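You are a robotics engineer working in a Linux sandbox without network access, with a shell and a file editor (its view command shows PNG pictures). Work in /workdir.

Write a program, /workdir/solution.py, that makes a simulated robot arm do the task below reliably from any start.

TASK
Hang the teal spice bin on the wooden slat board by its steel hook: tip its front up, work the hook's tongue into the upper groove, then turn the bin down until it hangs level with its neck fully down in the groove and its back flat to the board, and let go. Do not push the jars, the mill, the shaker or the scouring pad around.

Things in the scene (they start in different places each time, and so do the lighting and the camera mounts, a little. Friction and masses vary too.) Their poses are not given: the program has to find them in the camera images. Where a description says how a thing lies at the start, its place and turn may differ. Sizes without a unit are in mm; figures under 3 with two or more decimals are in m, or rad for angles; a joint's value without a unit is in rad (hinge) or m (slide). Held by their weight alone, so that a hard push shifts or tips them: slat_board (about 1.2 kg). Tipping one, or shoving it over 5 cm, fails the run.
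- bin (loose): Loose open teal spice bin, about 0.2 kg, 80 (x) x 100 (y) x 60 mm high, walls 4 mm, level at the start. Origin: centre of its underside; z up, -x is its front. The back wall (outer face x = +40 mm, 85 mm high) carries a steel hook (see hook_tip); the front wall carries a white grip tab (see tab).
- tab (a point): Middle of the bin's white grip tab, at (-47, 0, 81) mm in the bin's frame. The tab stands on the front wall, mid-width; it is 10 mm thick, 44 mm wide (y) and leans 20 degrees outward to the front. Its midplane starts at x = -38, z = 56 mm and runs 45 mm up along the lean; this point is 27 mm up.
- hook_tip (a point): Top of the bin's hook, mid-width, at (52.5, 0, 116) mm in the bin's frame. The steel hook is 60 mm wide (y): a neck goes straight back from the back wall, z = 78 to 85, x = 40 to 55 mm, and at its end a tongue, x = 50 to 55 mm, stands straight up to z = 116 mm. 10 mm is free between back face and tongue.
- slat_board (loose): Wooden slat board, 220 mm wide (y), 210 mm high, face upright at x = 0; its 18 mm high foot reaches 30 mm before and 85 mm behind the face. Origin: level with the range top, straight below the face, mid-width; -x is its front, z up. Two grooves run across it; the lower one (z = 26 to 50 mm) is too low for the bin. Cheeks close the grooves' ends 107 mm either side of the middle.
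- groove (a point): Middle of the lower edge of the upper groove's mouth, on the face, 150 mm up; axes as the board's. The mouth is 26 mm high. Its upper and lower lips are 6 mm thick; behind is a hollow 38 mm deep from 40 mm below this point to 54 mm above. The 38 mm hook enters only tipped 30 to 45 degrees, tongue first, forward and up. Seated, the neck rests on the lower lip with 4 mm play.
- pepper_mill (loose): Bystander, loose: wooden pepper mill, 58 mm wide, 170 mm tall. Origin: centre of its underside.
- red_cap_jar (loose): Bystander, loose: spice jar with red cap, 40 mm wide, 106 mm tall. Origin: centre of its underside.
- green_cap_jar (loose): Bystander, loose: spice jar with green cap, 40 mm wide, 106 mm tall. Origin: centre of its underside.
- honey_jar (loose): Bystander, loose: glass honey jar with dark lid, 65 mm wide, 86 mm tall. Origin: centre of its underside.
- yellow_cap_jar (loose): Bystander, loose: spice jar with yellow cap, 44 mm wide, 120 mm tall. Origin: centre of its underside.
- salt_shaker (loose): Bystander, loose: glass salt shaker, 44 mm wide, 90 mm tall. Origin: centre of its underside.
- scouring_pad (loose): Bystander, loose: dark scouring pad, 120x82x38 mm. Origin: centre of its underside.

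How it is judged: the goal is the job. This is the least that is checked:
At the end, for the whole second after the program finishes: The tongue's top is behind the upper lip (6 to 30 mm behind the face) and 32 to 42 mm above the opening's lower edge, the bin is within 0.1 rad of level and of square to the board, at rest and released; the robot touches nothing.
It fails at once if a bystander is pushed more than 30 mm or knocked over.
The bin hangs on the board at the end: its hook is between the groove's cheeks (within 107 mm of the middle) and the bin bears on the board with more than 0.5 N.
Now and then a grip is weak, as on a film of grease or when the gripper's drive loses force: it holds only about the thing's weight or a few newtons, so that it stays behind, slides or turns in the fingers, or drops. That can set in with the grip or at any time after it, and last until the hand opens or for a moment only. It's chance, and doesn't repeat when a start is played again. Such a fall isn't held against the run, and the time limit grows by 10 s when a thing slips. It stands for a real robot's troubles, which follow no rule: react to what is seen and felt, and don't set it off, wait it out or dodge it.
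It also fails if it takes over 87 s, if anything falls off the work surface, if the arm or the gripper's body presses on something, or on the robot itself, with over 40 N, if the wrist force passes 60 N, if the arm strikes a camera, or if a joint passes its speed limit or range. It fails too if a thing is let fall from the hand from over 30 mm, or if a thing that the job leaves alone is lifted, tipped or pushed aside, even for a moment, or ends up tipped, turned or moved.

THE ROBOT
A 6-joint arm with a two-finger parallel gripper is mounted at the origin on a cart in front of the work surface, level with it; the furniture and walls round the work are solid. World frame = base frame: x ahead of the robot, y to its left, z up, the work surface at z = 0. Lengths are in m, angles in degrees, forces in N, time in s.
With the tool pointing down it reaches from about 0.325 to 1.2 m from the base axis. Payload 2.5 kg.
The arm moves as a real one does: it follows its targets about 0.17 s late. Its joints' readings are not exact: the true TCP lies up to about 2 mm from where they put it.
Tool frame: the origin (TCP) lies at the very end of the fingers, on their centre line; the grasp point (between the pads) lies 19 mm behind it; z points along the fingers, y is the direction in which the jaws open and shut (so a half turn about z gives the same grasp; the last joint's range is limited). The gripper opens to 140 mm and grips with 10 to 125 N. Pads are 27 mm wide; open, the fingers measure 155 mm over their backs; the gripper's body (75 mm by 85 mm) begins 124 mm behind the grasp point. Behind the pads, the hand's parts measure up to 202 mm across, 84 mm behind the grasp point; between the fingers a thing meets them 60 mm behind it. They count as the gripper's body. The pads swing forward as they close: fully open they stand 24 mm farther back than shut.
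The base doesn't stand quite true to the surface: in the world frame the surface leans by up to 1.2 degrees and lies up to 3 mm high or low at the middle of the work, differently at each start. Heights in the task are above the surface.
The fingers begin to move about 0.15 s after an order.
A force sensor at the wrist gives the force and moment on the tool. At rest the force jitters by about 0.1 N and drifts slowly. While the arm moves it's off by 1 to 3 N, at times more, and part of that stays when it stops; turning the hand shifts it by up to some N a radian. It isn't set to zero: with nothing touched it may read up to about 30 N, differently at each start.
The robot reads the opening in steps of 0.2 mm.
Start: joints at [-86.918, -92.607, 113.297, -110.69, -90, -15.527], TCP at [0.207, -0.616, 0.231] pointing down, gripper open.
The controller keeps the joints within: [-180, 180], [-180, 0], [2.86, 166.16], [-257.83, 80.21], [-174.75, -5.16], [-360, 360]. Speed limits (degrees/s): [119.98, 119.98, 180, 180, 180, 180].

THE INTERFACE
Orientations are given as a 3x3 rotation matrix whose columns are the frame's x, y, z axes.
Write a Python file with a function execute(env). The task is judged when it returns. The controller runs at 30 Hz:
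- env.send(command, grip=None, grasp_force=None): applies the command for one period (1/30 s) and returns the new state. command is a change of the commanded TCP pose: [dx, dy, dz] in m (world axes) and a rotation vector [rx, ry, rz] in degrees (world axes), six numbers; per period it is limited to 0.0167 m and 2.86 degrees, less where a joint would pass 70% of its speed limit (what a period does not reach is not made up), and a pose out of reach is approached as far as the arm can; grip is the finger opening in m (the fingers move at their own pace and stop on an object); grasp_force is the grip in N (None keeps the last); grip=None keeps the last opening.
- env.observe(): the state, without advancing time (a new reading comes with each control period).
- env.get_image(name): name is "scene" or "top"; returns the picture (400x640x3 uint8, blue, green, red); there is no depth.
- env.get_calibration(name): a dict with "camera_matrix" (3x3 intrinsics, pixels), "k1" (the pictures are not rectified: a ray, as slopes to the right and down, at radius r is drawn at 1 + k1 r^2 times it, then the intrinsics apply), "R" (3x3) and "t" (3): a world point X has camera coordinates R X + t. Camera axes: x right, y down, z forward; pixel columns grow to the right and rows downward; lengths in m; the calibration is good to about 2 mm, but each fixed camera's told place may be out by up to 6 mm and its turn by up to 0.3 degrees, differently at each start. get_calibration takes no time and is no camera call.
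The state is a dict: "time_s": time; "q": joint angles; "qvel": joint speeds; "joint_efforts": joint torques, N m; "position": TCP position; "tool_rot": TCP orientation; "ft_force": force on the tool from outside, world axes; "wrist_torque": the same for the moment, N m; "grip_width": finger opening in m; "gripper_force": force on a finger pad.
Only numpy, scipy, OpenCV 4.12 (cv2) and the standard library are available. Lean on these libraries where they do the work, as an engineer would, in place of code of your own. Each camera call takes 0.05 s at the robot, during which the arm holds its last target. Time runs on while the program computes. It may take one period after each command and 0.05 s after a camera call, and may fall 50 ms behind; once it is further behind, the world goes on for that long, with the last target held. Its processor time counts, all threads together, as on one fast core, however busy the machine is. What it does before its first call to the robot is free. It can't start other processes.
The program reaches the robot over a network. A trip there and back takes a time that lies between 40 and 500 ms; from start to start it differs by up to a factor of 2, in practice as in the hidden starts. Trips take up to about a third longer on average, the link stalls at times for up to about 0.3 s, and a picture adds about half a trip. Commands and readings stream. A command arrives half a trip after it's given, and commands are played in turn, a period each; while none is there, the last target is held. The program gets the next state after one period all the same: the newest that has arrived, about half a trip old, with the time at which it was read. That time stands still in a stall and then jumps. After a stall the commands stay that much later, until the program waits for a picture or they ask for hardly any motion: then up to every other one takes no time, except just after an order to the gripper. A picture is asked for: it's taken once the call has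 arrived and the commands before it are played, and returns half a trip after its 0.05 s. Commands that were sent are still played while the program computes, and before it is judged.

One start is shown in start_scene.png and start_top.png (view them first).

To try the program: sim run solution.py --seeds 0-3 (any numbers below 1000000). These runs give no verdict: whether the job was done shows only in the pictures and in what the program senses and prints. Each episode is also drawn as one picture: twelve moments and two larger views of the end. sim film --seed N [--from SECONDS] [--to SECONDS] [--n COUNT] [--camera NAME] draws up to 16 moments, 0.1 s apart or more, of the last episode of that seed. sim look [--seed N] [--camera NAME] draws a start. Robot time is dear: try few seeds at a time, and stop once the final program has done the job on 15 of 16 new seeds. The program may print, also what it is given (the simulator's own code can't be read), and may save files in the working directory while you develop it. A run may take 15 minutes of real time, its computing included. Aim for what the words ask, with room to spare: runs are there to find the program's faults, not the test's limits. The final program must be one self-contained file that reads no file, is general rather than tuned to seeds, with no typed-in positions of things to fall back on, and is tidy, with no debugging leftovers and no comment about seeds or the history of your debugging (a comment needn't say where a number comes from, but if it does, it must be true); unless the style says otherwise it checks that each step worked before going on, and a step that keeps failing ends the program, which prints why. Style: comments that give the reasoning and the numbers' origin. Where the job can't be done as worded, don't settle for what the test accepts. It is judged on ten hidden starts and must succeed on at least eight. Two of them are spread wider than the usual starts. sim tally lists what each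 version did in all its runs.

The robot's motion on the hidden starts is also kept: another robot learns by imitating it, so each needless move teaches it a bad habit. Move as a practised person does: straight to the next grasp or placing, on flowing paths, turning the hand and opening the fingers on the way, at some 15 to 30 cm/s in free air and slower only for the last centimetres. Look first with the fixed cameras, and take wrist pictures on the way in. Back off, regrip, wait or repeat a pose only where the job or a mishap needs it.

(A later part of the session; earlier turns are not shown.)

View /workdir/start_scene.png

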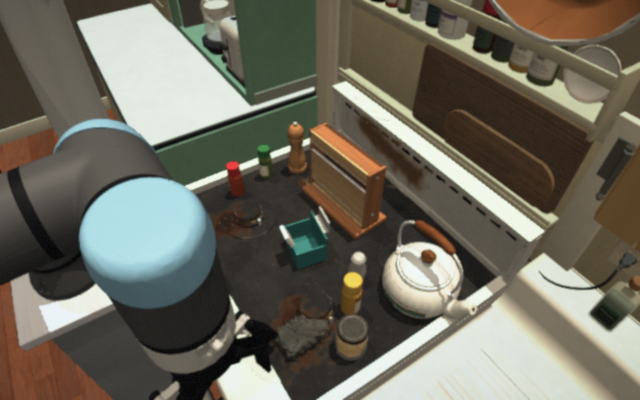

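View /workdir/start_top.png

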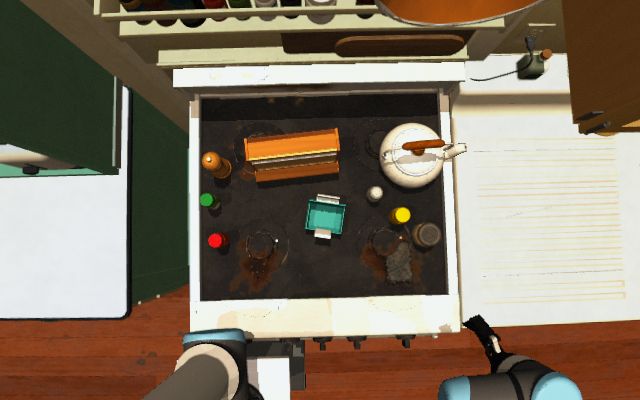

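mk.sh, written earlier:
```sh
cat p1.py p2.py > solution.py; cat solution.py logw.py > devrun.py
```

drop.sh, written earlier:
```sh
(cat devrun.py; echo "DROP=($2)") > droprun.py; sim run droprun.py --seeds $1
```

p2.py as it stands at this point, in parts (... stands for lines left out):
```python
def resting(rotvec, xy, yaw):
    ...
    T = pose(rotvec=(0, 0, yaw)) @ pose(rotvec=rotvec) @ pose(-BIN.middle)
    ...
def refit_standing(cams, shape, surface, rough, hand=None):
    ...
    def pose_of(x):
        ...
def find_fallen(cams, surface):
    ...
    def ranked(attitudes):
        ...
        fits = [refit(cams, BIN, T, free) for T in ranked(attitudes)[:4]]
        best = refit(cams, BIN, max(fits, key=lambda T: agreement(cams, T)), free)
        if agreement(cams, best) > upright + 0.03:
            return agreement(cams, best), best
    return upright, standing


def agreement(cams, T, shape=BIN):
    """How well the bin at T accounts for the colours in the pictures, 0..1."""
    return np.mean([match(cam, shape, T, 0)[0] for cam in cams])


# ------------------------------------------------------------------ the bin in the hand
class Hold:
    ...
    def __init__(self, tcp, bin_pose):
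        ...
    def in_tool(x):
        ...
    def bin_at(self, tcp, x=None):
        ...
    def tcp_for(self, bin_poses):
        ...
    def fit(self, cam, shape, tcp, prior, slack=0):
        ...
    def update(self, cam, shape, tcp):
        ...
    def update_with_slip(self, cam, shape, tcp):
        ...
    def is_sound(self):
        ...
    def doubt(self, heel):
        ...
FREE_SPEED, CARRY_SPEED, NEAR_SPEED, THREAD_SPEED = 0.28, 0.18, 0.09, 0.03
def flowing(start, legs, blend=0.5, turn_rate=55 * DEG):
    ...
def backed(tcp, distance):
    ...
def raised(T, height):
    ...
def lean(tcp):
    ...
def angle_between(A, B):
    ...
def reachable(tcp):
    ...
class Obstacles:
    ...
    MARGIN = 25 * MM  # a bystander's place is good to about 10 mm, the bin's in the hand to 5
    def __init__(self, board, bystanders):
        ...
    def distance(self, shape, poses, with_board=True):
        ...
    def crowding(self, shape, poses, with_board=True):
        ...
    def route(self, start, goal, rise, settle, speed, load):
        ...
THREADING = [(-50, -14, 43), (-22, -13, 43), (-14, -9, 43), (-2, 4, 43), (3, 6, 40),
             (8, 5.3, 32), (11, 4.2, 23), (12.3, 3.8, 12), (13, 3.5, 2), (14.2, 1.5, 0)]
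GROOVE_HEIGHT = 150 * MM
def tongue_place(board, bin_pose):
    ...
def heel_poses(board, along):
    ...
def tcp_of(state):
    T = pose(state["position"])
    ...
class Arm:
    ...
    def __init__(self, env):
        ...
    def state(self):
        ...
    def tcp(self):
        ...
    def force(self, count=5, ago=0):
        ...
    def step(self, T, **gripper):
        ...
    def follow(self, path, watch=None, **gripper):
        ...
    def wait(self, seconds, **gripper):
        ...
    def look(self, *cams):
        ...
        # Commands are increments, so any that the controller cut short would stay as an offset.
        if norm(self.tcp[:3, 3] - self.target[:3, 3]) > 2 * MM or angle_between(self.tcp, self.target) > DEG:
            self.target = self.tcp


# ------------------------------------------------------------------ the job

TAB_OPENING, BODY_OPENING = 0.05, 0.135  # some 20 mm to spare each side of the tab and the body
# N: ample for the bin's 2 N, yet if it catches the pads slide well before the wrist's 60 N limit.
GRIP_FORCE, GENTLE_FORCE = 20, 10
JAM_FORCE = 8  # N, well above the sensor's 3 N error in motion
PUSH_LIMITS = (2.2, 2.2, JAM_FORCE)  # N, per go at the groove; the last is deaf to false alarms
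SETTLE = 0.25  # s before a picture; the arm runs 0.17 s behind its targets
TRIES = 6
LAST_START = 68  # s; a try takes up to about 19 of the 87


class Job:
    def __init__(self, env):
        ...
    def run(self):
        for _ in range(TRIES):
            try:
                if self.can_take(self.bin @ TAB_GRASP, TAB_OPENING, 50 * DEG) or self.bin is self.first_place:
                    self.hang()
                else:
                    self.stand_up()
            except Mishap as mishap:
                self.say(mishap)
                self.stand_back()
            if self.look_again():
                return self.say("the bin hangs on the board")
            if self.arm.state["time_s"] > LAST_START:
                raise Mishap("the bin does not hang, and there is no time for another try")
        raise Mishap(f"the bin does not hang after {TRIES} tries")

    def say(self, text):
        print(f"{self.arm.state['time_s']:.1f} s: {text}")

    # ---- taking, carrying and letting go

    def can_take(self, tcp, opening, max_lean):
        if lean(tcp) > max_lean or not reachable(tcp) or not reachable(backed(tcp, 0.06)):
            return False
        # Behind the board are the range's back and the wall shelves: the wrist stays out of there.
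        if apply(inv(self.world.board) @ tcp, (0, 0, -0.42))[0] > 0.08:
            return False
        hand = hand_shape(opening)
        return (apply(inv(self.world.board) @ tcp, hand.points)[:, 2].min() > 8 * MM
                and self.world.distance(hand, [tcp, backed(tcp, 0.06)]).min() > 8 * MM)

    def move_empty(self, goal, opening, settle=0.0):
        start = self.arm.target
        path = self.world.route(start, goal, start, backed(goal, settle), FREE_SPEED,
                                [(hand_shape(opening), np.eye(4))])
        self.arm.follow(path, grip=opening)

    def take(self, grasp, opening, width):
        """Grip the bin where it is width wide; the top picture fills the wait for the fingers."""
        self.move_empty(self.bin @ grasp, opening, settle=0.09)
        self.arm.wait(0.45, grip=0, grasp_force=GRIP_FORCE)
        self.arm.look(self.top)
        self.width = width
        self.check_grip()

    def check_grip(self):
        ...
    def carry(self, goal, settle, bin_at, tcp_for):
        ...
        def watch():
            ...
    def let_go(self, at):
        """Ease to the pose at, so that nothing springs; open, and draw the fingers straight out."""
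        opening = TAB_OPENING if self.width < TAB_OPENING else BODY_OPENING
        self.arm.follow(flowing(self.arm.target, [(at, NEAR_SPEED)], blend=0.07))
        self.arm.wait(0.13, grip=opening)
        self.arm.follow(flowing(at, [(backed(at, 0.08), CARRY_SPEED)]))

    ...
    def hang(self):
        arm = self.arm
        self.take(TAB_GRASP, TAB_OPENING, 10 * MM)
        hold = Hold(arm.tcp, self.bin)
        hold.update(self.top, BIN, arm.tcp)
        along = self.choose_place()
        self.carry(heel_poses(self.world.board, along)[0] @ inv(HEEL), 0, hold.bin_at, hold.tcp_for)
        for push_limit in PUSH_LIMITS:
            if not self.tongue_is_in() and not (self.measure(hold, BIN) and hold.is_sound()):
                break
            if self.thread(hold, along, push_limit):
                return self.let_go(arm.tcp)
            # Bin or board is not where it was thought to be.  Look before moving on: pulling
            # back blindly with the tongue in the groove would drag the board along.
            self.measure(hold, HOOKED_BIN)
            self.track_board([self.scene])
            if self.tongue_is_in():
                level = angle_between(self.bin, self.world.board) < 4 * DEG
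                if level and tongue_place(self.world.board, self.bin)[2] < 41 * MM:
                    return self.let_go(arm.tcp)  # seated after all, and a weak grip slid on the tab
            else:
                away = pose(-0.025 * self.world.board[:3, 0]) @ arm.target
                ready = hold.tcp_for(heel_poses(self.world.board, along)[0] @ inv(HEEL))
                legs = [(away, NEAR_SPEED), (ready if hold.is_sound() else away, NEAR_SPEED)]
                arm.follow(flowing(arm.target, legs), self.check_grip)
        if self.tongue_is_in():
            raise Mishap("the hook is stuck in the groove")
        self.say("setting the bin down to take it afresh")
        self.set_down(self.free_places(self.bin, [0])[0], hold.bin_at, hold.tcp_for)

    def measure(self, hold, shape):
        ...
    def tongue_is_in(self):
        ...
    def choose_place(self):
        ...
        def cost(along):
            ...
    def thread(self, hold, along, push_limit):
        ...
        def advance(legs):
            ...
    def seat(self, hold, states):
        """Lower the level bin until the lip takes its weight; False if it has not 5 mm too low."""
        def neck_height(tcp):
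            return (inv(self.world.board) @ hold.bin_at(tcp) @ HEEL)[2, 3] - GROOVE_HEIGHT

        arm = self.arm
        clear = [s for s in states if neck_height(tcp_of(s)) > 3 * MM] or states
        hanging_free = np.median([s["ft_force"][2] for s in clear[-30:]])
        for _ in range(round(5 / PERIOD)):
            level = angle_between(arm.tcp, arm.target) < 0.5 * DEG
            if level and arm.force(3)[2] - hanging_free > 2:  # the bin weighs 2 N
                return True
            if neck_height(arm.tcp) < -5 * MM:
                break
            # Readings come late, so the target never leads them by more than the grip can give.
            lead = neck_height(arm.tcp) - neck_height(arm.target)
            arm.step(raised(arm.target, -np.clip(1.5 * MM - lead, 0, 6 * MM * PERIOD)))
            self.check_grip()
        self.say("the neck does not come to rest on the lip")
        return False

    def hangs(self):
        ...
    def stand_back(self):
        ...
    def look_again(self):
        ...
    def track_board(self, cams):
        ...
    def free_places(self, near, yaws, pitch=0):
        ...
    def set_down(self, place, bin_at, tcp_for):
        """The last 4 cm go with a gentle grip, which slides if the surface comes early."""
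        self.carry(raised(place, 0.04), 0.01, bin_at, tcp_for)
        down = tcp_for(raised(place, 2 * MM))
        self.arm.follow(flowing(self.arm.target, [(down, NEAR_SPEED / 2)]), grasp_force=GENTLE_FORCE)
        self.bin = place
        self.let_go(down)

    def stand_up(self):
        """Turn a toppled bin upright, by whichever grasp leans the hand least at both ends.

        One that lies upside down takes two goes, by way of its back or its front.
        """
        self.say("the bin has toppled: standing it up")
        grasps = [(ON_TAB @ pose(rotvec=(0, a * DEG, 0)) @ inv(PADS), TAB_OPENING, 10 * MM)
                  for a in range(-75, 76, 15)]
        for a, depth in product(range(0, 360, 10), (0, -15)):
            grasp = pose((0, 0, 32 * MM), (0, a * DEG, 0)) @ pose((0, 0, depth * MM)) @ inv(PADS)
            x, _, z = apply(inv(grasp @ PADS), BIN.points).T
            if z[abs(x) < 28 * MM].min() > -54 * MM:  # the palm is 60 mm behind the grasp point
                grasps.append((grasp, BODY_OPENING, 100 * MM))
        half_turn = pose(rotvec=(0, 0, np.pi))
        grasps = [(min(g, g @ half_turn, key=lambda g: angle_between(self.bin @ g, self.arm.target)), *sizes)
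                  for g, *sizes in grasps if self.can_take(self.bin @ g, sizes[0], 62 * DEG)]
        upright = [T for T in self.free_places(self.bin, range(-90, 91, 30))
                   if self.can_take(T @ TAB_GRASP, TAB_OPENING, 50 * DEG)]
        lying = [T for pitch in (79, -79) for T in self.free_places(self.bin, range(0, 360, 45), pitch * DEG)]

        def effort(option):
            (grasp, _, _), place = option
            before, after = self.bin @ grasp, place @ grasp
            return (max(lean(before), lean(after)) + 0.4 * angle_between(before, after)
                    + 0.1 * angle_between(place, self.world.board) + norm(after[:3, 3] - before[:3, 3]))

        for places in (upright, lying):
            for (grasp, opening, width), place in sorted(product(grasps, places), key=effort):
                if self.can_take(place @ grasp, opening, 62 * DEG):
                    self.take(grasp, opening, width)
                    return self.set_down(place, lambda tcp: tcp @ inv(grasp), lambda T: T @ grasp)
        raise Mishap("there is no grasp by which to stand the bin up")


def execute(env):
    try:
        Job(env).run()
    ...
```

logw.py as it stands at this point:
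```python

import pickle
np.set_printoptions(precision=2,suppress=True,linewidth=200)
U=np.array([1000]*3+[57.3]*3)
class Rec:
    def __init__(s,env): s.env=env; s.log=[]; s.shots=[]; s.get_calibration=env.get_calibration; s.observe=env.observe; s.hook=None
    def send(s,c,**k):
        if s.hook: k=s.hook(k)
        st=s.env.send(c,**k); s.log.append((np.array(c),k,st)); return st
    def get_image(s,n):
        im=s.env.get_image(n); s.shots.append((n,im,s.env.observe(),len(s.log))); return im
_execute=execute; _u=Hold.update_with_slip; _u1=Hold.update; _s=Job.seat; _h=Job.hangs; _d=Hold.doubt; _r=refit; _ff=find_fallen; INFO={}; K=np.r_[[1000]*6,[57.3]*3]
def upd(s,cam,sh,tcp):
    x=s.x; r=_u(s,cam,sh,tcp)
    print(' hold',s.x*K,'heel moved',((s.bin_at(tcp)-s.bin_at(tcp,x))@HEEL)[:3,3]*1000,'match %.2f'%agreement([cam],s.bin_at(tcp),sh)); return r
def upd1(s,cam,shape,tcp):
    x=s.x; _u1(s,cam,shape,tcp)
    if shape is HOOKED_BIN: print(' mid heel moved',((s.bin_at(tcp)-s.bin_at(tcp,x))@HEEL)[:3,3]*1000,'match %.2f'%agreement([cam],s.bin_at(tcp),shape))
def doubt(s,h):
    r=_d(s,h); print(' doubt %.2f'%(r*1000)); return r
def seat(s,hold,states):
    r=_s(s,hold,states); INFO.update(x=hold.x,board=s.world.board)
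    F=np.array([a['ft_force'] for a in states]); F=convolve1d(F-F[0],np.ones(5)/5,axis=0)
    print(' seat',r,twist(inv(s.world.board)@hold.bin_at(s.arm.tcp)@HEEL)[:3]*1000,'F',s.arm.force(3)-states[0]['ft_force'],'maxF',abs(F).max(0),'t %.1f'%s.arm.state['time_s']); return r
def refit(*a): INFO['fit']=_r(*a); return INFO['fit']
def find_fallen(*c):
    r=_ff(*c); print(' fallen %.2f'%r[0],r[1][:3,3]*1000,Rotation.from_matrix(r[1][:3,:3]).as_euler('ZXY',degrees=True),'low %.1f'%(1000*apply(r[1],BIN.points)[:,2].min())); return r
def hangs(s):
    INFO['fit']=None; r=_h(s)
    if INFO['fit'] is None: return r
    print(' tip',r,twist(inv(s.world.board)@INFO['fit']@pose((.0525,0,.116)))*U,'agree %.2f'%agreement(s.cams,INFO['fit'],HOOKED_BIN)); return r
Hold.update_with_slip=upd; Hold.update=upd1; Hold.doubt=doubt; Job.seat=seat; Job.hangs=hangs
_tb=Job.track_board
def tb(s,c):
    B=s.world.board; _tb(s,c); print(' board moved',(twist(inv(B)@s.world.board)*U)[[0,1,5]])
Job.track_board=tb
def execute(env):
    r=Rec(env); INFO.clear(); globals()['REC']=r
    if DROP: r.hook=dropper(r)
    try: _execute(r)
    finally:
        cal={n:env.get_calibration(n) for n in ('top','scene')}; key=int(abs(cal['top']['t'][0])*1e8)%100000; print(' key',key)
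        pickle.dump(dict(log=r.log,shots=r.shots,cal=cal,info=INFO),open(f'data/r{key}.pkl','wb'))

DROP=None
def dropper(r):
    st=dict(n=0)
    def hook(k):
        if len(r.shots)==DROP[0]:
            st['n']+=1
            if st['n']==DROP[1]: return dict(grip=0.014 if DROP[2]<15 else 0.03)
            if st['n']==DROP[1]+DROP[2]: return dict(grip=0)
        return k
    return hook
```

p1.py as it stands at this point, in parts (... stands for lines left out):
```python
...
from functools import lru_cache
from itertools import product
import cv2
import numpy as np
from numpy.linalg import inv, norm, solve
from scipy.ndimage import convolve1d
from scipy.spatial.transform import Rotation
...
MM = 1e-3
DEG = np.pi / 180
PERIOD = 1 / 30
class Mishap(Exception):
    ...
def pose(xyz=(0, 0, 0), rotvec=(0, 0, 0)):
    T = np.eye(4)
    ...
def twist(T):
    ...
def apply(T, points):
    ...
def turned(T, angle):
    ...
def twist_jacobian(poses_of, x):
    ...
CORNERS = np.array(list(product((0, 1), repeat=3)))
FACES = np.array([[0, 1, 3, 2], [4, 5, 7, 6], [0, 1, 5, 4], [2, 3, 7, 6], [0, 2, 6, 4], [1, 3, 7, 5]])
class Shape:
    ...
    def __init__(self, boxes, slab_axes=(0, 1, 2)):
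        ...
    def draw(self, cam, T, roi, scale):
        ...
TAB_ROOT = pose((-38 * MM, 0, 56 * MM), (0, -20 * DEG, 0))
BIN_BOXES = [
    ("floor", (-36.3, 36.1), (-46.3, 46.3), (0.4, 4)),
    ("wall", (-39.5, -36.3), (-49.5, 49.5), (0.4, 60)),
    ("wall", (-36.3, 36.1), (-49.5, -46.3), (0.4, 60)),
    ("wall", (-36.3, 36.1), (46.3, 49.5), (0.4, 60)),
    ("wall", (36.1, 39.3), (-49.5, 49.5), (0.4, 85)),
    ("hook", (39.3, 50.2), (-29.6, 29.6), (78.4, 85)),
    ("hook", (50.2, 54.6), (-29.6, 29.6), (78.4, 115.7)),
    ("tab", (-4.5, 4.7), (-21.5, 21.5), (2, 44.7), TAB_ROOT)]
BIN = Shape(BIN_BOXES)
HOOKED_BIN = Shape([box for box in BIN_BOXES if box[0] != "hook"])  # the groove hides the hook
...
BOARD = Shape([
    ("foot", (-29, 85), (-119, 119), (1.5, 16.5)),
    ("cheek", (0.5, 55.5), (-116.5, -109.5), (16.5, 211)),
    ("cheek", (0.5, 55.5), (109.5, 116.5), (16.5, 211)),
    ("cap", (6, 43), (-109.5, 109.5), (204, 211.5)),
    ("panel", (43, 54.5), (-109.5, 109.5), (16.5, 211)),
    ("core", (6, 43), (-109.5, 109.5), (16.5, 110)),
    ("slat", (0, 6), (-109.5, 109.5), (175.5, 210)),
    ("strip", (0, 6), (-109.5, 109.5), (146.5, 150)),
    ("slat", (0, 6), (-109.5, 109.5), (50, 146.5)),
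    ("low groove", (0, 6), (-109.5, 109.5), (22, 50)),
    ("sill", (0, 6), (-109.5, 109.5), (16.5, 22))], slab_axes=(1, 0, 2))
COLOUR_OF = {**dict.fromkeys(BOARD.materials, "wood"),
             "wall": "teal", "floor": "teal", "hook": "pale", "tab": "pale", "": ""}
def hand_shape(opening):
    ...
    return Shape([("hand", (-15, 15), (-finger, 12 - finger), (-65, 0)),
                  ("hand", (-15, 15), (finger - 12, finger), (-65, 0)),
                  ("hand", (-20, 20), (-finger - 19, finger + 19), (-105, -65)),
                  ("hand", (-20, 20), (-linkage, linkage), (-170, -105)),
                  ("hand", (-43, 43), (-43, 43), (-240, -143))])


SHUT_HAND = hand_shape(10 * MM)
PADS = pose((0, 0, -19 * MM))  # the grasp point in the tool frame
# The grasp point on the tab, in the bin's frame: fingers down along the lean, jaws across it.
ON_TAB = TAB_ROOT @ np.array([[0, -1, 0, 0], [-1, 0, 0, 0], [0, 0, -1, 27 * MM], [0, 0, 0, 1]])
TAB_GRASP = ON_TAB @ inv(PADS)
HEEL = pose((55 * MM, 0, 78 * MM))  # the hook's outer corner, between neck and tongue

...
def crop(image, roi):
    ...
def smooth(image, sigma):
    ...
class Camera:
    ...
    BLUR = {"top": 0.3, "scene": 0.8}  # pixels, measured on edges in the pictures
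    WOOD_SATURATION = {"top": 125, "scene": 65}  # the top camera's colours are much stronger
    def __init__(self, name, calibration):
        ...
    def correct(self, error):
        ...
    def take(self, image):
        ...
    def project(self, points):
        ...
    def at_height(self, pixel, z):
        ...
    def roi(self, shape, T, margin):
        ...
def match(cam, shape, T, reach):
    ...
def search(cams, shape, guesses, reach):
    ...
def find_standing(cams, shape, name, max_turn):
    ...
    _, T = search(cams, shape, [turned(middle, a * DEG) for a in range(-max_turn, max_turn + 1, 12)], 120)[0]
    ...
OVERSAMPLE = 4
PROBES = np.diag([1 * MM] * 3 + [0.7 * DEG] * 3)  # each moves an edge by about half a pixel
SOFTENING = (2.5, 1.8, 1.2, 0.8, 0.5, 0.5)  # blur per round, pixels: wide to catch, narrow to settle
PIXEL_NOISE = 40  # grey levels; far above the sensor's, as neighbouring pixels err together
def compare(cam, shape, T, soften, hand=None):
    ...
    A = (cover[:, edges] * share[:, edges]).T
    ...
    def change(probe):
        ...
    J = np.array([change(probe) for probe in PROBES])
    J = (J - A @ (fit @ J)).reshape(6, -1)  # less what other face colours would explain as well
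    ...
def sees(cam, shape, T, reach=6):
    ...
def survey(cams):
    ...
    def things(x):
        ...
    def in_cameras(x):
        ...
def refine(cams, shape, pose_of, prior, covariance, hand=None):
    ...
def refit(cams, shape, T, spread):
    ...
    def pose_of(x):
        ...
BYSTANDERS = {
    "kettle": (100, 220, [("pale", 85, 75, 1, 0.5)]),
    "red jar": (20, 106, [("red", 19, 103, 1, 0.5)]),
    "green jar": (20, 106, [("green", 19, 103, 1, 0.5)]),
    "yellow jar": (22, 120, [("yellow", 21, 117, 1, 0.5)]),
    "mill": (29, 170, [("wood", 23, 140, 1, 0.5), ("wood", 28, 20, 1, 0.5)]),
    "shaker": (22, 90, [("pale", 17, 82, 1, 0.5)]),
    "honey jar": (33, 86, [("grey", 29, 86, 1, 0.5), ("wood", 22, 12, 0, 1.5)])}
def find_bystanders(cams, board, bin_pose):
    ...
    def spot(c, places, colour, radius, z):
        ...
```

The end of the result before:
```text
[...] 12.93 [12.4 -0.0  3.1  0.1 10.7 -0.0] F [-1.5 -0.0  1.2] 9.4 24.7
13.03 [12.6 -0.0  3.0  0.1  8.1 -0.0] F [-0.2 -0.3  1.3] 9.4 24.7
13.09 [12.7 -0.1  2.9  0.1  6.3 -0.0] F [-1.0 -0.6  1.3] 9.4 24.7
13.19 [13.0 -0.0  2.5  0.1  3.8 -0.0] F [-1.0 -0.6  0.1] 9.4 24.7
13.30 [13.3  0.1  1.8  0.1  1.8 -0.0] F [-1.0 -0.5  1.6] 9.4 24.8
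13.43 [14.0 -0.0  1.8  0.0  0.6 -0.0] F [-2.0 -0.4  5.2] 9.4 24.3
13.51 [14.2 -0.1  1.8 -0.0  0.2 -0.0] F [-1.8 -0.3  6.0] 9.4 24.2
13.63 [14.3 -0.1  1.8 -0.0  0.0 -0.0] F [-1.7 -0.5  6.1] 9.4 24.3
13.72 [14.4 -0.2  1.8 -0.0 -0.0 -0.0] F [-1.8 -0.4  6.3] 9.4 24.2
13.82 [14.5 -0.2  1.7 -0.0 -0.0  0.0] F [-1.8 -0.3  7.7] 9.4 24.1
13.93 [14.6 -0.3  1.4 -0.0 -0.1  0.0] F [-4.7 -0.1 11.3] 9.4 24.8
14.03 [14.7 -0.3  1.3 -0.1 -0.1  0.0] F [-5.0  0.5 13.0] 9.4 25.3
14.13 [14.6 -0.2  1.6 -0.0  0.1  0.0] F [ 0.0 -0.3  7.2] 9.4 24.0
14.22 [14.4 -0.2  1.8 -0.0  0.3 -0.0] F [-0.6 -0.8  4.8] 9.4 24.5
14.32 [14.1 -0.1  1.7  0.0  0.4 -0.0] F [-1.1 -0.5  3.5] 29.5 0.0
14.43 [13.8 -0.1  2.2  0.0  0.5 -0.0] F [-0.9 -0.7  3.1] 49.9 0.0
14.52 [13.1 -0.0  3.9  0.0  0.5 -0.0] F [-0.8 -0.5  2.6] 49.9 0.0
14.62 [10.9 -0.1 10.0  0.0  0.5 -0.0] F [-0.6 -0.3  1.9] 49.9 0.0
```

```bash
cd /workdir; python3 - <<'E'
s=open('p2.py').read()
a=s.index("            level = angle_between(arm.tcp, arm.target)"); b=s.index("            if neck_height(arm.tcp) < -5")
s=s[:a]+'''            borne = arm.force(3)[2] - hanging_free > 2  # the bin weighs 2 N
            if borne and angle_between(arm.tcp, arm.target) < 0.5 * DEG:
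                return True
'''+s[b:]
s=s.replace("            arm.step(raised(arm.target, -np.clip(1.5 * MM - lead, 0, 6 * MM * PERIOD)))","            descent = 0 if borne else np.clip(1.5 * MM - lead, 0, 6 * MM * PERIOD)\n            arm.step(raised(arm.target, -descent))")
open('p2.py','w').write(s)
open('logw.py','a').write('''
TOPPLE=None
_hang=Job.hang
def hang(s):
    if TOPPLE is None or INFO.get('toppled'): return _hang(s)
    INFO['toppled']=1; s.take(TAB_GRASP,TAB_OPENING,.01)
    T=raised(s.world.board@resting(np.array(TOPPLE[:3])*DEG,(TOPPLE[3],0),0),.012)
    s.carry(T,.03,lambda t:t@inv(TAB_GRASP),lambda b:b@TAB_GRASP); s.arm.wait(.3); s.arm.wait(.15,grip=.05)
    s.arm.follow(flowing(s.arm.target,[(backed(s.arm.target,.08),.3)],.2)); raise Mishap('forced topple')
Job.hang=hang
''')
E
cat > top.sh <<'E'
(cat devrun.py; echo "TOPPLE=($2)") > droprun.py; sim run droprun.py --seeds $1
E
sh mk.sh; sh drop.sh 11 4,18,15; sh drop.sh 12 4,36,15; sh top.sh 13 0,62,0,-.1; sh top.sh 14 -62,15,0,-.13
```

```text
seed 11: ran (62.81 s, 15.42 s of it while the program computed)
  peaks (forces smoothed over 0.04 s; joint_speed as a share of its limit): {'wrist_N': 5.39, 'joint_speed': 0.42}
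  printed:
     hold [-7.06  0.94  4.58 -2.69  0.23  5.21 -0.4  -0.12  0.02] heel moved [-5.4   2.23  0.02] match 0.82
     doubt 1.26
    9.2 s: the bin is not in the fingers
     board moved [ 0.09 -0.02 -0.01]
     fallen 0.78 [ 560.2  -122.46   39.9 ] [ 23.43   0.18 -79.66] low 0.6
    12.1 s: the bin has toppled: standing it up
     board moved [0.03 0.   0.  ]
     fallen 0.66 [ 569.83 -115.22   39.38] [ 33.89  -0.52 -79.54] low 0.1
    22.3 s: the bin has toppled: standing it up
     board moved [ 0.   -0.01  0.  ]
     fallen 0.67 [ 569.02 -115.87   39.78] [ 33.83  -0.76 -79.62] low 0.3
    31.2 s: the bin has toppled: standing it up
     board moved [-0.01  0.   -0.01]
     fallen 0.66 [ 569.51 -116.01   39.71] [ 33.97  -0.81 -79.6 ] low 0.2
    40.8 s: the bin has toppled: standing it up
     board moved [0.01 0.   0.01]
     fallen 0.66 [ 569.44 -115.8    39.58] [ 33.94  -0.65 -79.73] low -0.1
    50.1 s: the bin has toppled: standing it up
     board moved [-0.    0.   -0.01]
     fallen 0.67 [ 568.83 -116.     39.8 ] [ 34.    -0.77 -79.49] low 0.4
    giving up: the bin does not hang after 6 tries
     key 63709
seed 11 drawn, picture: /workdir/pics/film_45_11.png
1 run
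seed 12: stopped at 50.05 s: the force at the wrist passed 60 N (50.05 s, 9.43 s of it while the program computed)
  peaks (forces smoothed over 0.04 s; joint_speed as a share of its limit): {'wrist_N': 62.18, 'joint_speed': 0.4}
  printed:
     hold [ 0.23  0.01  0.3  -0.07  0.    0.24 -0.27  0.06  0.12] heel moved [-0.21  0.09 -0.  ] match 0.54
     doubt 0.84
    10.4 s: the bin is not in the fingers
     board moved [ 0.03 -0.02 -0.  ]
     fallen 0.63 [526.86 -86.95  39.2 ] [ 42.77  -0.55 -79.65] low -0.3
    13.5 s: the bin has toppled: standing it up
     board moved [-0.02  0.    0.01]
     fallen 0.50 [ 538.63 -105.73   41.37] [ 36.87  -1.19 -80.42] low 0.3
    23.8 s: the bin has toppled: standing it up
     board moved [-0.    0.01 -0.  ]
     fallen 0.50 [ 538.83 -106.91   41.78] [ 37.01  -1.15 -80.68] low 0.2
    33.2 s: the bin has toppled: standing it up
     board moved [0.01 0.01 0.  ]
     fallen 0.50 [ 539.32 -106.93   42.27] [ 36.99  -1.16 -80.72] low 0.6
    42.5 s: the bin has toppled: standing it up
seed 12 drawn, picture: /workdir/pics/film_46_12.png
1 run
seed 13: stopped at 8.68 s: the arm or the gripper's body pressed on something with over 40 N (gripper body on slat_board_c4) (8.68 s, 0.93 s of it while the program computed)
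  peaks (forces smoothed over 0.04 s; joint_speed as a share of its limit): {'wrist_N': 39.57, 'joint_speed': 0.39}
seed 13 drawn, picture: /workdir/pics/film_47_13.png
1 run
seed 14: stopped at 22.00 s: the force at the wrist passed 60 N (22.0 s, 2.84 s of it while the program computed)
  peaks (forces smoothed over 0.04 s; joint_speed as a share of its limit): {'wrist_N': 60.51, 'joint_speed': 0.59}
  printed:
    8.9 s: forced topple
     board moved [ 0.04 -0.01 -0.  ]
     fallen 0.86 [ 562.8  -178.02   49.25] [-72.12 -88.96 -75.48] low -0.9
    12.2 s: the bin has toppled: standing it up
seed 14 drawn, picture: /workdir/pics/film_48_14.png
1 run
```

```bash
cd /workdir; cat > zf.py <<'E'
import cv2,sys,subprocess,numpy as np
R=[]
for a in sys.argv[1:]:
    s,t0,t1=a.split(',')
    f=subprocess.run(f'sim film --seed {s} --from {t0} --to {t1} --n 16 --camera scene',shell=True,capture_output=True,text=True).stdout.split()[-1]; im=cv2.imread(f)
    h,w=im.shape[0]//4,im.shape[1]//4
    T=[cv2.resize(im[r*h+int(.22*h):r*h+int(.75*h),c*w+int(.22*w):c*w+int(.62*w)],(240,240),interpolation=cv2.INTER_CUBIC) for r in range(4) for c in range(4)]
    R+=[np.hstack(T[:8]),np.hstack(T[8:])]
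cv2.imwrite('/workdir/a.png',np.vstack(R))
E
python3 zf.py 11,8.7,22 12,44,50 14,12,22
```

View /workdir/a.png

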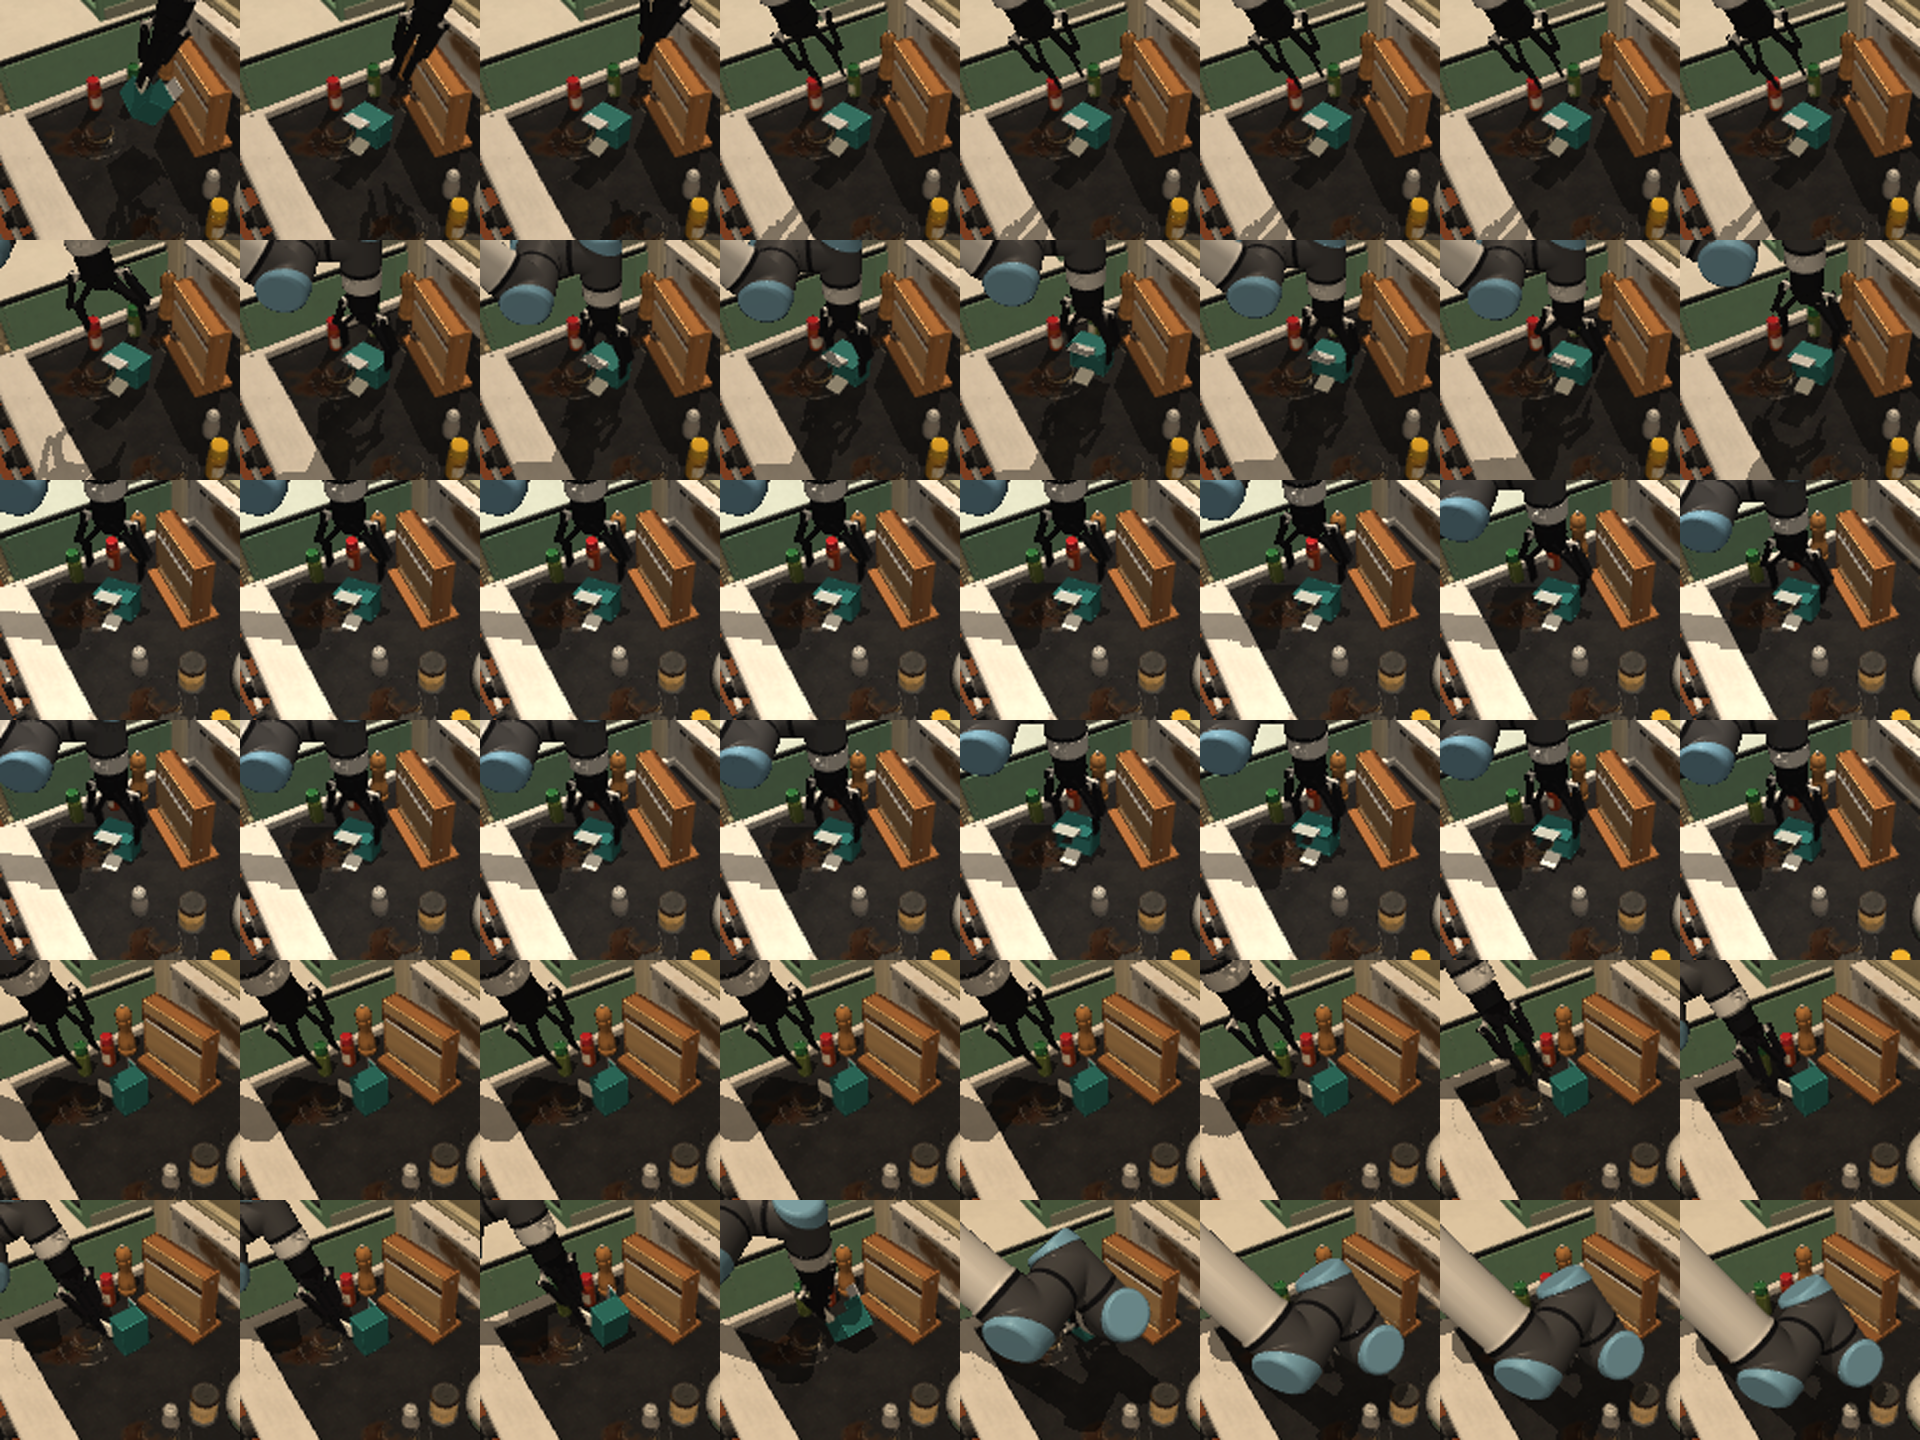

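```bash
cd /workdir; python3 - <<'E'
s=open('p2.py').read()
a=s.index("    def stand_up"); b=s.index("def execute")
s=s[:a]+'''    def stand_up(self):
        """Turn a toppled bin upright, by whichever grasp leans the hand least at both ends.

        One that lies upside down takes two goes, by way of its back or its front.
        """
        self.say("the bin has toppled: standing it up")
        if self.bin[2, 2] < -0.5:
            places = [T for pitch in (79, -79)  # it then rests on its hook or its tab
                      for T in self.free_places(self.bin, range(0, 360, 45), pitch * DEG)]
        else:
            places = [T for T in self.free_places(self.bin, range(-90, 91, 30))
                      if self.can_take(T @ TAB_GRASP, TAB_THICKNESS)]
        options = []
        for grasp, width in righting_grasps():
            if self.can_take(self.bin @ grasp, width):
                grasp = min(grasp, grasp @ pose(rotvec=(0, 0, np.pi)),
                            key=lambda g: angle_between(self.bin @ g, self.arm.target))
                before = self.bin @ grasp
                for place in places:
                    after = place @ grasp
                    if lean(after) < MAX_LEAN:
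                        effort = (max(lean(before), lean(after)) + 0.4 * angle_between(before, after)
                                  + 0.2 * angle_between(place, self.world.board) + 2 * width)
                        options.append((effort, grasp, width, place))
        for _, grasp, width, place in sorted(options, key=lambda option: option[0]):
            if self.can_take(place @ grasp, width):
                self.take(grasp, width, RIGHTING_FORCE)
                return self.set_down(place, lambda tcp: tcp @ inv(grasp), lambda T: T @ grasp)
        raise Mishap("there is no grasp by which to stand the bin up")


'''+s[b:]
s=s.replace('''def agreement(''','''def righting_grasps():
    """(TCP in the bin's frame, width gripped): on the tab's faces from either side, and across
    the width of tab, hook or body from all round."""
    for angle in range(-75, 76, 15):
        yield ON_TAB @ pose(rotvec=(0, angle * DEG, 0)) @ inv(PADS), TAB_THICKNESS
    for (x, z, width), angle in product(((-50, 89, 44), (55, 108, 60), (0, 32, 100)), range(0, 360, 10)):
        grasp = pose((x * MM, 0, z * MM), (0, angle * DEG, 0)) @ inv(PADS)
        across, along_jaws, ahead = (apply(inv(grasp), BIN.points) / MM).T
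        # Wider parts must stay beyond the fingertips, the others short of the palm, 79 mm behind them.
        limit = np.where(abs(along_jaws) > width / 2 + 10, 4, -73)
        if (ahead > limit)[abs(across) < 20].all():
            yield grasp, width * MM


def agreement(''')
s=s.replace("TAB_OPENING, BODY_OPENING = 0.05, 0.135  # some 20 mm to spare each side of the tab and the body","SPARE = 38 * MM  # the jaws open this much wider than what they take\nTAB_OPENING = TAB_THICKNESS + SPARE\nMAX_LEAN = 58 * DEG  # of the hand from upright; leaning further, the wrist comes down among the jars")
s=s.replace("GENTLE_FORCE = 20, 10","GENTLE_FORCE = 20, 10\nRIGHTING_FORCE = 60  # N; a bin held out sideways twists in the pads")
s=s.replace("self.can_take(self.bin @ TAB_GRASP, TAB_OPENING, 50 * DEG) or self.bin is self.first_place","self.bin is self.first_place or self.can_take(self.bin @ TAB_GRASP, TAB_THICKNESS)")
s=s.replace("def can_take(self, tcp, opening, max_lean):","def can_take(self, tcp, width):").replace("> max_lean","> MAX_LEAN").replace("        hand = hand_shape(opening)\n","        hand = hand_shape(width + SPARE)\n")
s=s.replace("def take(self, grasp, opening, width):","def take(self, grasp, width, force):").replace("self.bin @ grasp, opening, settle=0.09","self.bin @ grasp, width + SPARE, settle=0.09").replace("grasp_force=GRIP_FORCE","grasp_force=force")
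s=s.replace("self.take(TAB_GRASP, TAB_OPENING, 10 * MM)","self.take(TAB_GRASP, TAB_THICKNESS, GRIP_FORCE)")
s=s.replace("        opening = TAB_OPENING if self.width < TAB_OPENING else BODY_OPENING\n","").replace("self.arm.wait(0.13, grip=opening)","self.arm.wait(0.13, grip=self.width + SPARE)")
open('p2.py','w').write(s)
s=open('p1.py').read()
s=s.replace("SHUT_HAND = hand_shape(10 * MM)","TAB_THICKNESS = 10 * MM\nSHUT_HAND = hand_shape(TAB_THICKNESS)")
open('p1.py','w').write(s)
s=open('logw.py').read()
s=s.replace("s.take(TAB_GRASP,TAB_OPENING,.01)","s.take(TAB_GRASP,.01,60)")
s=s.replace("s.log.append((np.array(c),k,st)); return st","""s.log.append((np.array(c),k,st))
        F=st['ft_force']-s.log[0][2]['ft_force']
        if norm(F)>16 and len(s.log)%3==0: print('  F! %.2f'%st['time_s'],F,st['position']*1000,st['grip_width'],st['gripper_force'])
        if TOPPLE and len(s.log)%6==0: open('trace.txt','a').write(str((round(st['time_s'],2),F,st['position']*1000,(s.log[0][2]['position']+sum(l[0][:3] for l in s.log))*1000,st['q'],round(st['grip_width']*1000,1),round(st['gripper_force'],1))).replace('array','')+'\\n')
        return st""")
s=s.replace("def execute(env):","""_lk=Arm.look
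def lk(s,*c):
    T=s.target; _lk(s,*c)
    if s.target is not T: print(' RESYNC',twist(inv(T)@s.target)*U)
Arm.look=lk
def execute(env):""")
open('logw.py','w').write(s)
E
sh mk.sh; sh drop.sh 12 4,36,15; rm -f trace.txt; sh top.sh 14 -62,15,0,-.13; awk -F, '{t=substr($1,2)+0} t>14&&t<24' trace.txt | tr -s ' '
```

```text
seed 12: ran (51.56 s, 8.7 s of it while the program computed)
  peaks (forces smoothed over 0.04 s; joint_speed as a share of its limit): {'wrist_N': 11.63, 'joint_speed': 0.49}
  printed:
     hold [ 0.12  0.05  0.01 -0.06 -0.   -0.01 -0.2   0.15  0.09] heel moved [-0.05  0.01 -0.07] match 0.54
     doubt 0.84
    10.9 s: the bin is not in the fingers
     board moved [ 0.01 -0.01  0.  ]
     fallen 0.62 [526.43 -87.81  39.89] [ 41.83  -0.54 -80.03] low -0.3
    13.9 s: the bin has toppled: standing it up
      F! 20.18 [-3.36  2.9  24.21] [ 463.04 -143.89   98.3 ] 0.056563 60.40384529158473
     board moved [ 0.01 -0.01 -0.  ]
     fallen 0.54 [ 497.01 -137.15   -1.62] [53.55 -1.   -0.1 ] low -2.2
     hold [ 0.58  0.83  0.21 -0.03 -0.06  0.26 -0.23  0.09  0.19] heel moved [-0.    0.01 -0.05] match 0.54
     doubt 2.19
     hold [ 0.37  1.51  0.16  0.27 -0.1  -0.32 -0.25 -0.08  0.28] heel moved [-0.3   0.36  0.49] match 0.38
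     seat True [ 14.15   0.   149.18] F [-0.67  0.09  1.77] maxF [0.69 0.81 0.65] t 42.3
     board moved [ 0.71 -0.05 -0.02]
     fallen 0.47 [ 578.98 -146.06   96.08] [170.7   -5.36 -95.01] low 28.6
    45.0 s: the bin has toppled: standing it up
    45.0 s: there is no grasp by which to stand the bin up
     tip True [  9.65  -0.74 189.54   0.07  -0.25   0.14] agree 0.44
    50.0 s: the bin hangs on the board
     key 81914
seed 12 drawn, picture: /workdir/pics/film_49_12.png
1 run
seed 14: ran (39.84 s, 13.14 s of it while the program computed)
  peaks (forces smoothed over 0.04 s; joint_speed as a share of its limit): {'wrist_N': 9.19, 'joint_speed': 0.58}
  printed:
    8.9 s: forced topple
     tip False [-86.88 -14.24 191.19   1.34  -0.15  -8.61] agree 0.29
     board moved [ 0.03 -0.03  0.  ]
     tip False [-87.03 -14.22 192.78   1.37  -0.31  -7.52] agree 0.29
     fallen 0.85 [ 563.56 -169.49   49.8 ] [  2.59 -89.47   4.86] low 0.3
    12.3 s: the bin has toppled: standing it up
    12.3 s: there is no grasp by which to stand the bin up
     tip False [-87.63 -12.93 190.98   0.61  -0.52  -8.7 ] agree 0.29
     board moved [ 0.01  0.01 -0.  ]
     tip False [-88.23 -14.47 191.91   1.38  -0.71  -8.75] agree 0.29
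     fallen 0.85 [ 564.01 -169.49   49.09] [-70.85 -89.13 -68.57] low -1.0
    17.0 s: the bin has toppled: standing it up
    17.0 s: there is no grasp by which to stand the bin up
     tip False [-87.56 -13.43 191.34   0.84  -0.45  -8.69] agree 0.29
     board moved [ 0. -0.  0.]
     tip False [-87.22 -11.96 190.26   0.2   -0.28  -8.86] agree 0.29
     fallen 0.85 [ 563.84 -169.79   49.86] [-85.3  -89.43 -83.04] low -0.0
    21.6 s: the bin has toppled: standing it up
    21.6 s: there is no grasp by which to stand the bin up
     tip False [-87.68 -13.66 190.7    1.13  -0.47  -8.68] agree 0.29
     board moved [-0.    0.01  0.  ]
     tip False [-88.09 -13.98 192.43   1.36  -0.64  -8.46] agree 0.29
     fallen 0.85 [ 563.81 -169.46   48.92] [-63.33 -89.41 -60.99] low -0.9
    26.5 s: the bin has toppled: standing it up
    26.5 s: there is no grasp by which to stand the bin up
     tip False [-87.63 -12.35 190.26   0.49  -0.57  -8.95] agree 0.29
     board moved [-0.01 -0.   -0.01]
     tip False [-86.98  -8.82 188.65  -1.21  -0.45  -8.84] agree 0.29
     fallen 0.85 [ 563.85 -169.61   49.2 ] [-74.44 -89.26 -72.09] low -0.8
    31.3 s: the bin has toppled: standing it up
    31.3 s: there is no grasp by which to stand the bin up
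     tip False [-87.78 -12.02 190.14   0.03  -0.73  -9.6 ] agree 0.29
     board moved [-0.01 -0.    0.  ]
     tip False [-87.39 -10.89 189.76  -0.47  -0.64  -9.34] agree 0.29
     fallen 0.85 [ 563.8  -169.86   49.75] [-94.21 -89.41 -91.87] low -0.2
    giving up: the bin does not hang after 6 tries
     key 66784
seed 14 drawn, picture: /workdir/pics/film_50_14.png
1 run
(14.14, ([ 0.1 , 0.14, -0.13]), ([ 458.76, -168.82, 229.99]), ([ 458.77, -168.79, 229.97]), ([ -55.94, -122.46, 137.68, -114.7 , -71.97, 27. ]), 48.1, 0.0)
(14.35, ([ 0.04, 0.11, -0.13]), ([ 458.76, -168.8 , 229.98]), ([ 458.76, -168.79, 229.99]), ([ -55.94, -122.46, 137.68, -114.7 , -71.97, 27. ]), 48.1, 0.0)
(14.5, ([ 0.09, 0.19, -0.21]), ([ 458.75, -168.83, 230. ]), ([ 457.71, -168.93, 235.17]), ([ -55.95, -122.46, 137.68, -114.7 , -71.97, 27. ]), 48.1, 0.0)
(14.77, ([ 0.09, 0.01, -0.22]), ([ 458.76, -168.82, 229.97]), ([ 452.71, -169.52, 259.6 ]), ([ -55.95, -122.46, 137.68, -114.7 , -71.97, 27. ]), 73.1, 0.0)
(14.97, ([-0.23, 0.3 , -0.46]), ([ 458.32, -168.81, 231.78]), ([ 446.98, -166.8 , 282.4 ]), ([ -56. , -122.58, 137.54, -114.41, -71.96, 26.94]), 73.1, 0.0)
(15.16, ([ 0.12, -0.46, -0.43]), ([ 456.19, -169.03, 241.99]), ([ 445.34, -153.1 , 268.86]), ([ -56.32, -123.18, 136.69, -112.83, -71.91, 26.6 ]), 73.1, 0.0)
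(15.32, ([ 1.44, 0.64, -0.68]), ([ 452.15, -169.47, 262.13]), ([ 445.57, -136.43, 241.96]), ([ -56.94, -124.27, 135.01, -109.88, -71.81, 25.96]), 73.1, 0.0)
(15.55, ([-0.03, -1.22, 1.51]), ([ 447. , -164.23, 279.07]), ([ 445.69, -129.47, 230.62]), ([ -57.19, -125.72, 133.84, -107.26, -71.78, 25.71]), 70.8, 0.0)
(18.79, ([ 0.18, -0.09, 0.09]), ([ 445.7 , -129.12, 230.01]), ([ 445.7 , -129.07, 229.97]), ([ -53.79, -126.97, 139.5 , -112.69, -72.34, 29.23]), 48.1, 0.0)
(18.98, ([ 0.08, -0.18, 0. ]), ([ 445.7 , -129.08, 229.96]), ([ 445.67, -129.07, 230.09]), ([ -53.79, -126.97, 139.5 , -112.69, -72.34, 29.23]), 48.1, 0.0)
(19.19, ([ 0.14, -0.16, 0.01]), ([ 445.67, -129.1 , 229.96]), ([ 444.11, -129.27, 237.78]), ([ -53.79, -126.97, 139.5 , -112.69, -72.34, 29.23]), 48.1, 0.0)
(19.4, ([ 0.12, -0.13, 0.03]), ([ 445.67, -129.08, 229.98]), ([ 438.59, -129.97, 264.85]), ([ -53.79, -126.97, 139.5 , -112.69, -72.34, 29.23]), 73.1, 0.0)
(19.59, ([ 0.01, 0.16, -0.61]), ([ 445.13, -129.08, 232.24]), ([ 435.25, -130.4 , 281.55]), ([ -53.87, -127.11, 139.3 , -112.3 , -72.32, 29.14]), 73.1, 0.0)
(19.77, ([-0.05, 0.53, -0.67]), ([ 442.25, -129.46, 246.33]), ([ 439.94, -129.84, 259.51]), ([ -54.35, -127.89, 138.09, -110.13, -72.24, 28.64]), 73.1, 0.0)
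(19.99, ([ 0.07, -0.02, 1.19]), ([ 437.1 , -130.49, 273.39]), ([ 445.08, -129.21, 235.15]), ([ -55.27, -129.17, 135.72, -106.27, -72.08, 27.7 ]), 73.1, 0.0)
(20.19, ([0.21, 0.02, 1.15]), ([ 437.25, -130.54, 273.78]), ([ 446.16, -129.07, 229.99]), ([ -55.25, -129.18, 135.69, -106.28, -72.09, 27.72]), 55.0, 0.0)
(23.98, ([0.09, 0.12, 0.12]), ([ 446.17, -129.09, 229.98]), ([ 446.17, -129.07, 229.97]), ([ -53.72, -126.89, 139.48, -112.76, -72.35, 29.3 ]), 48.1, 0.0)
```

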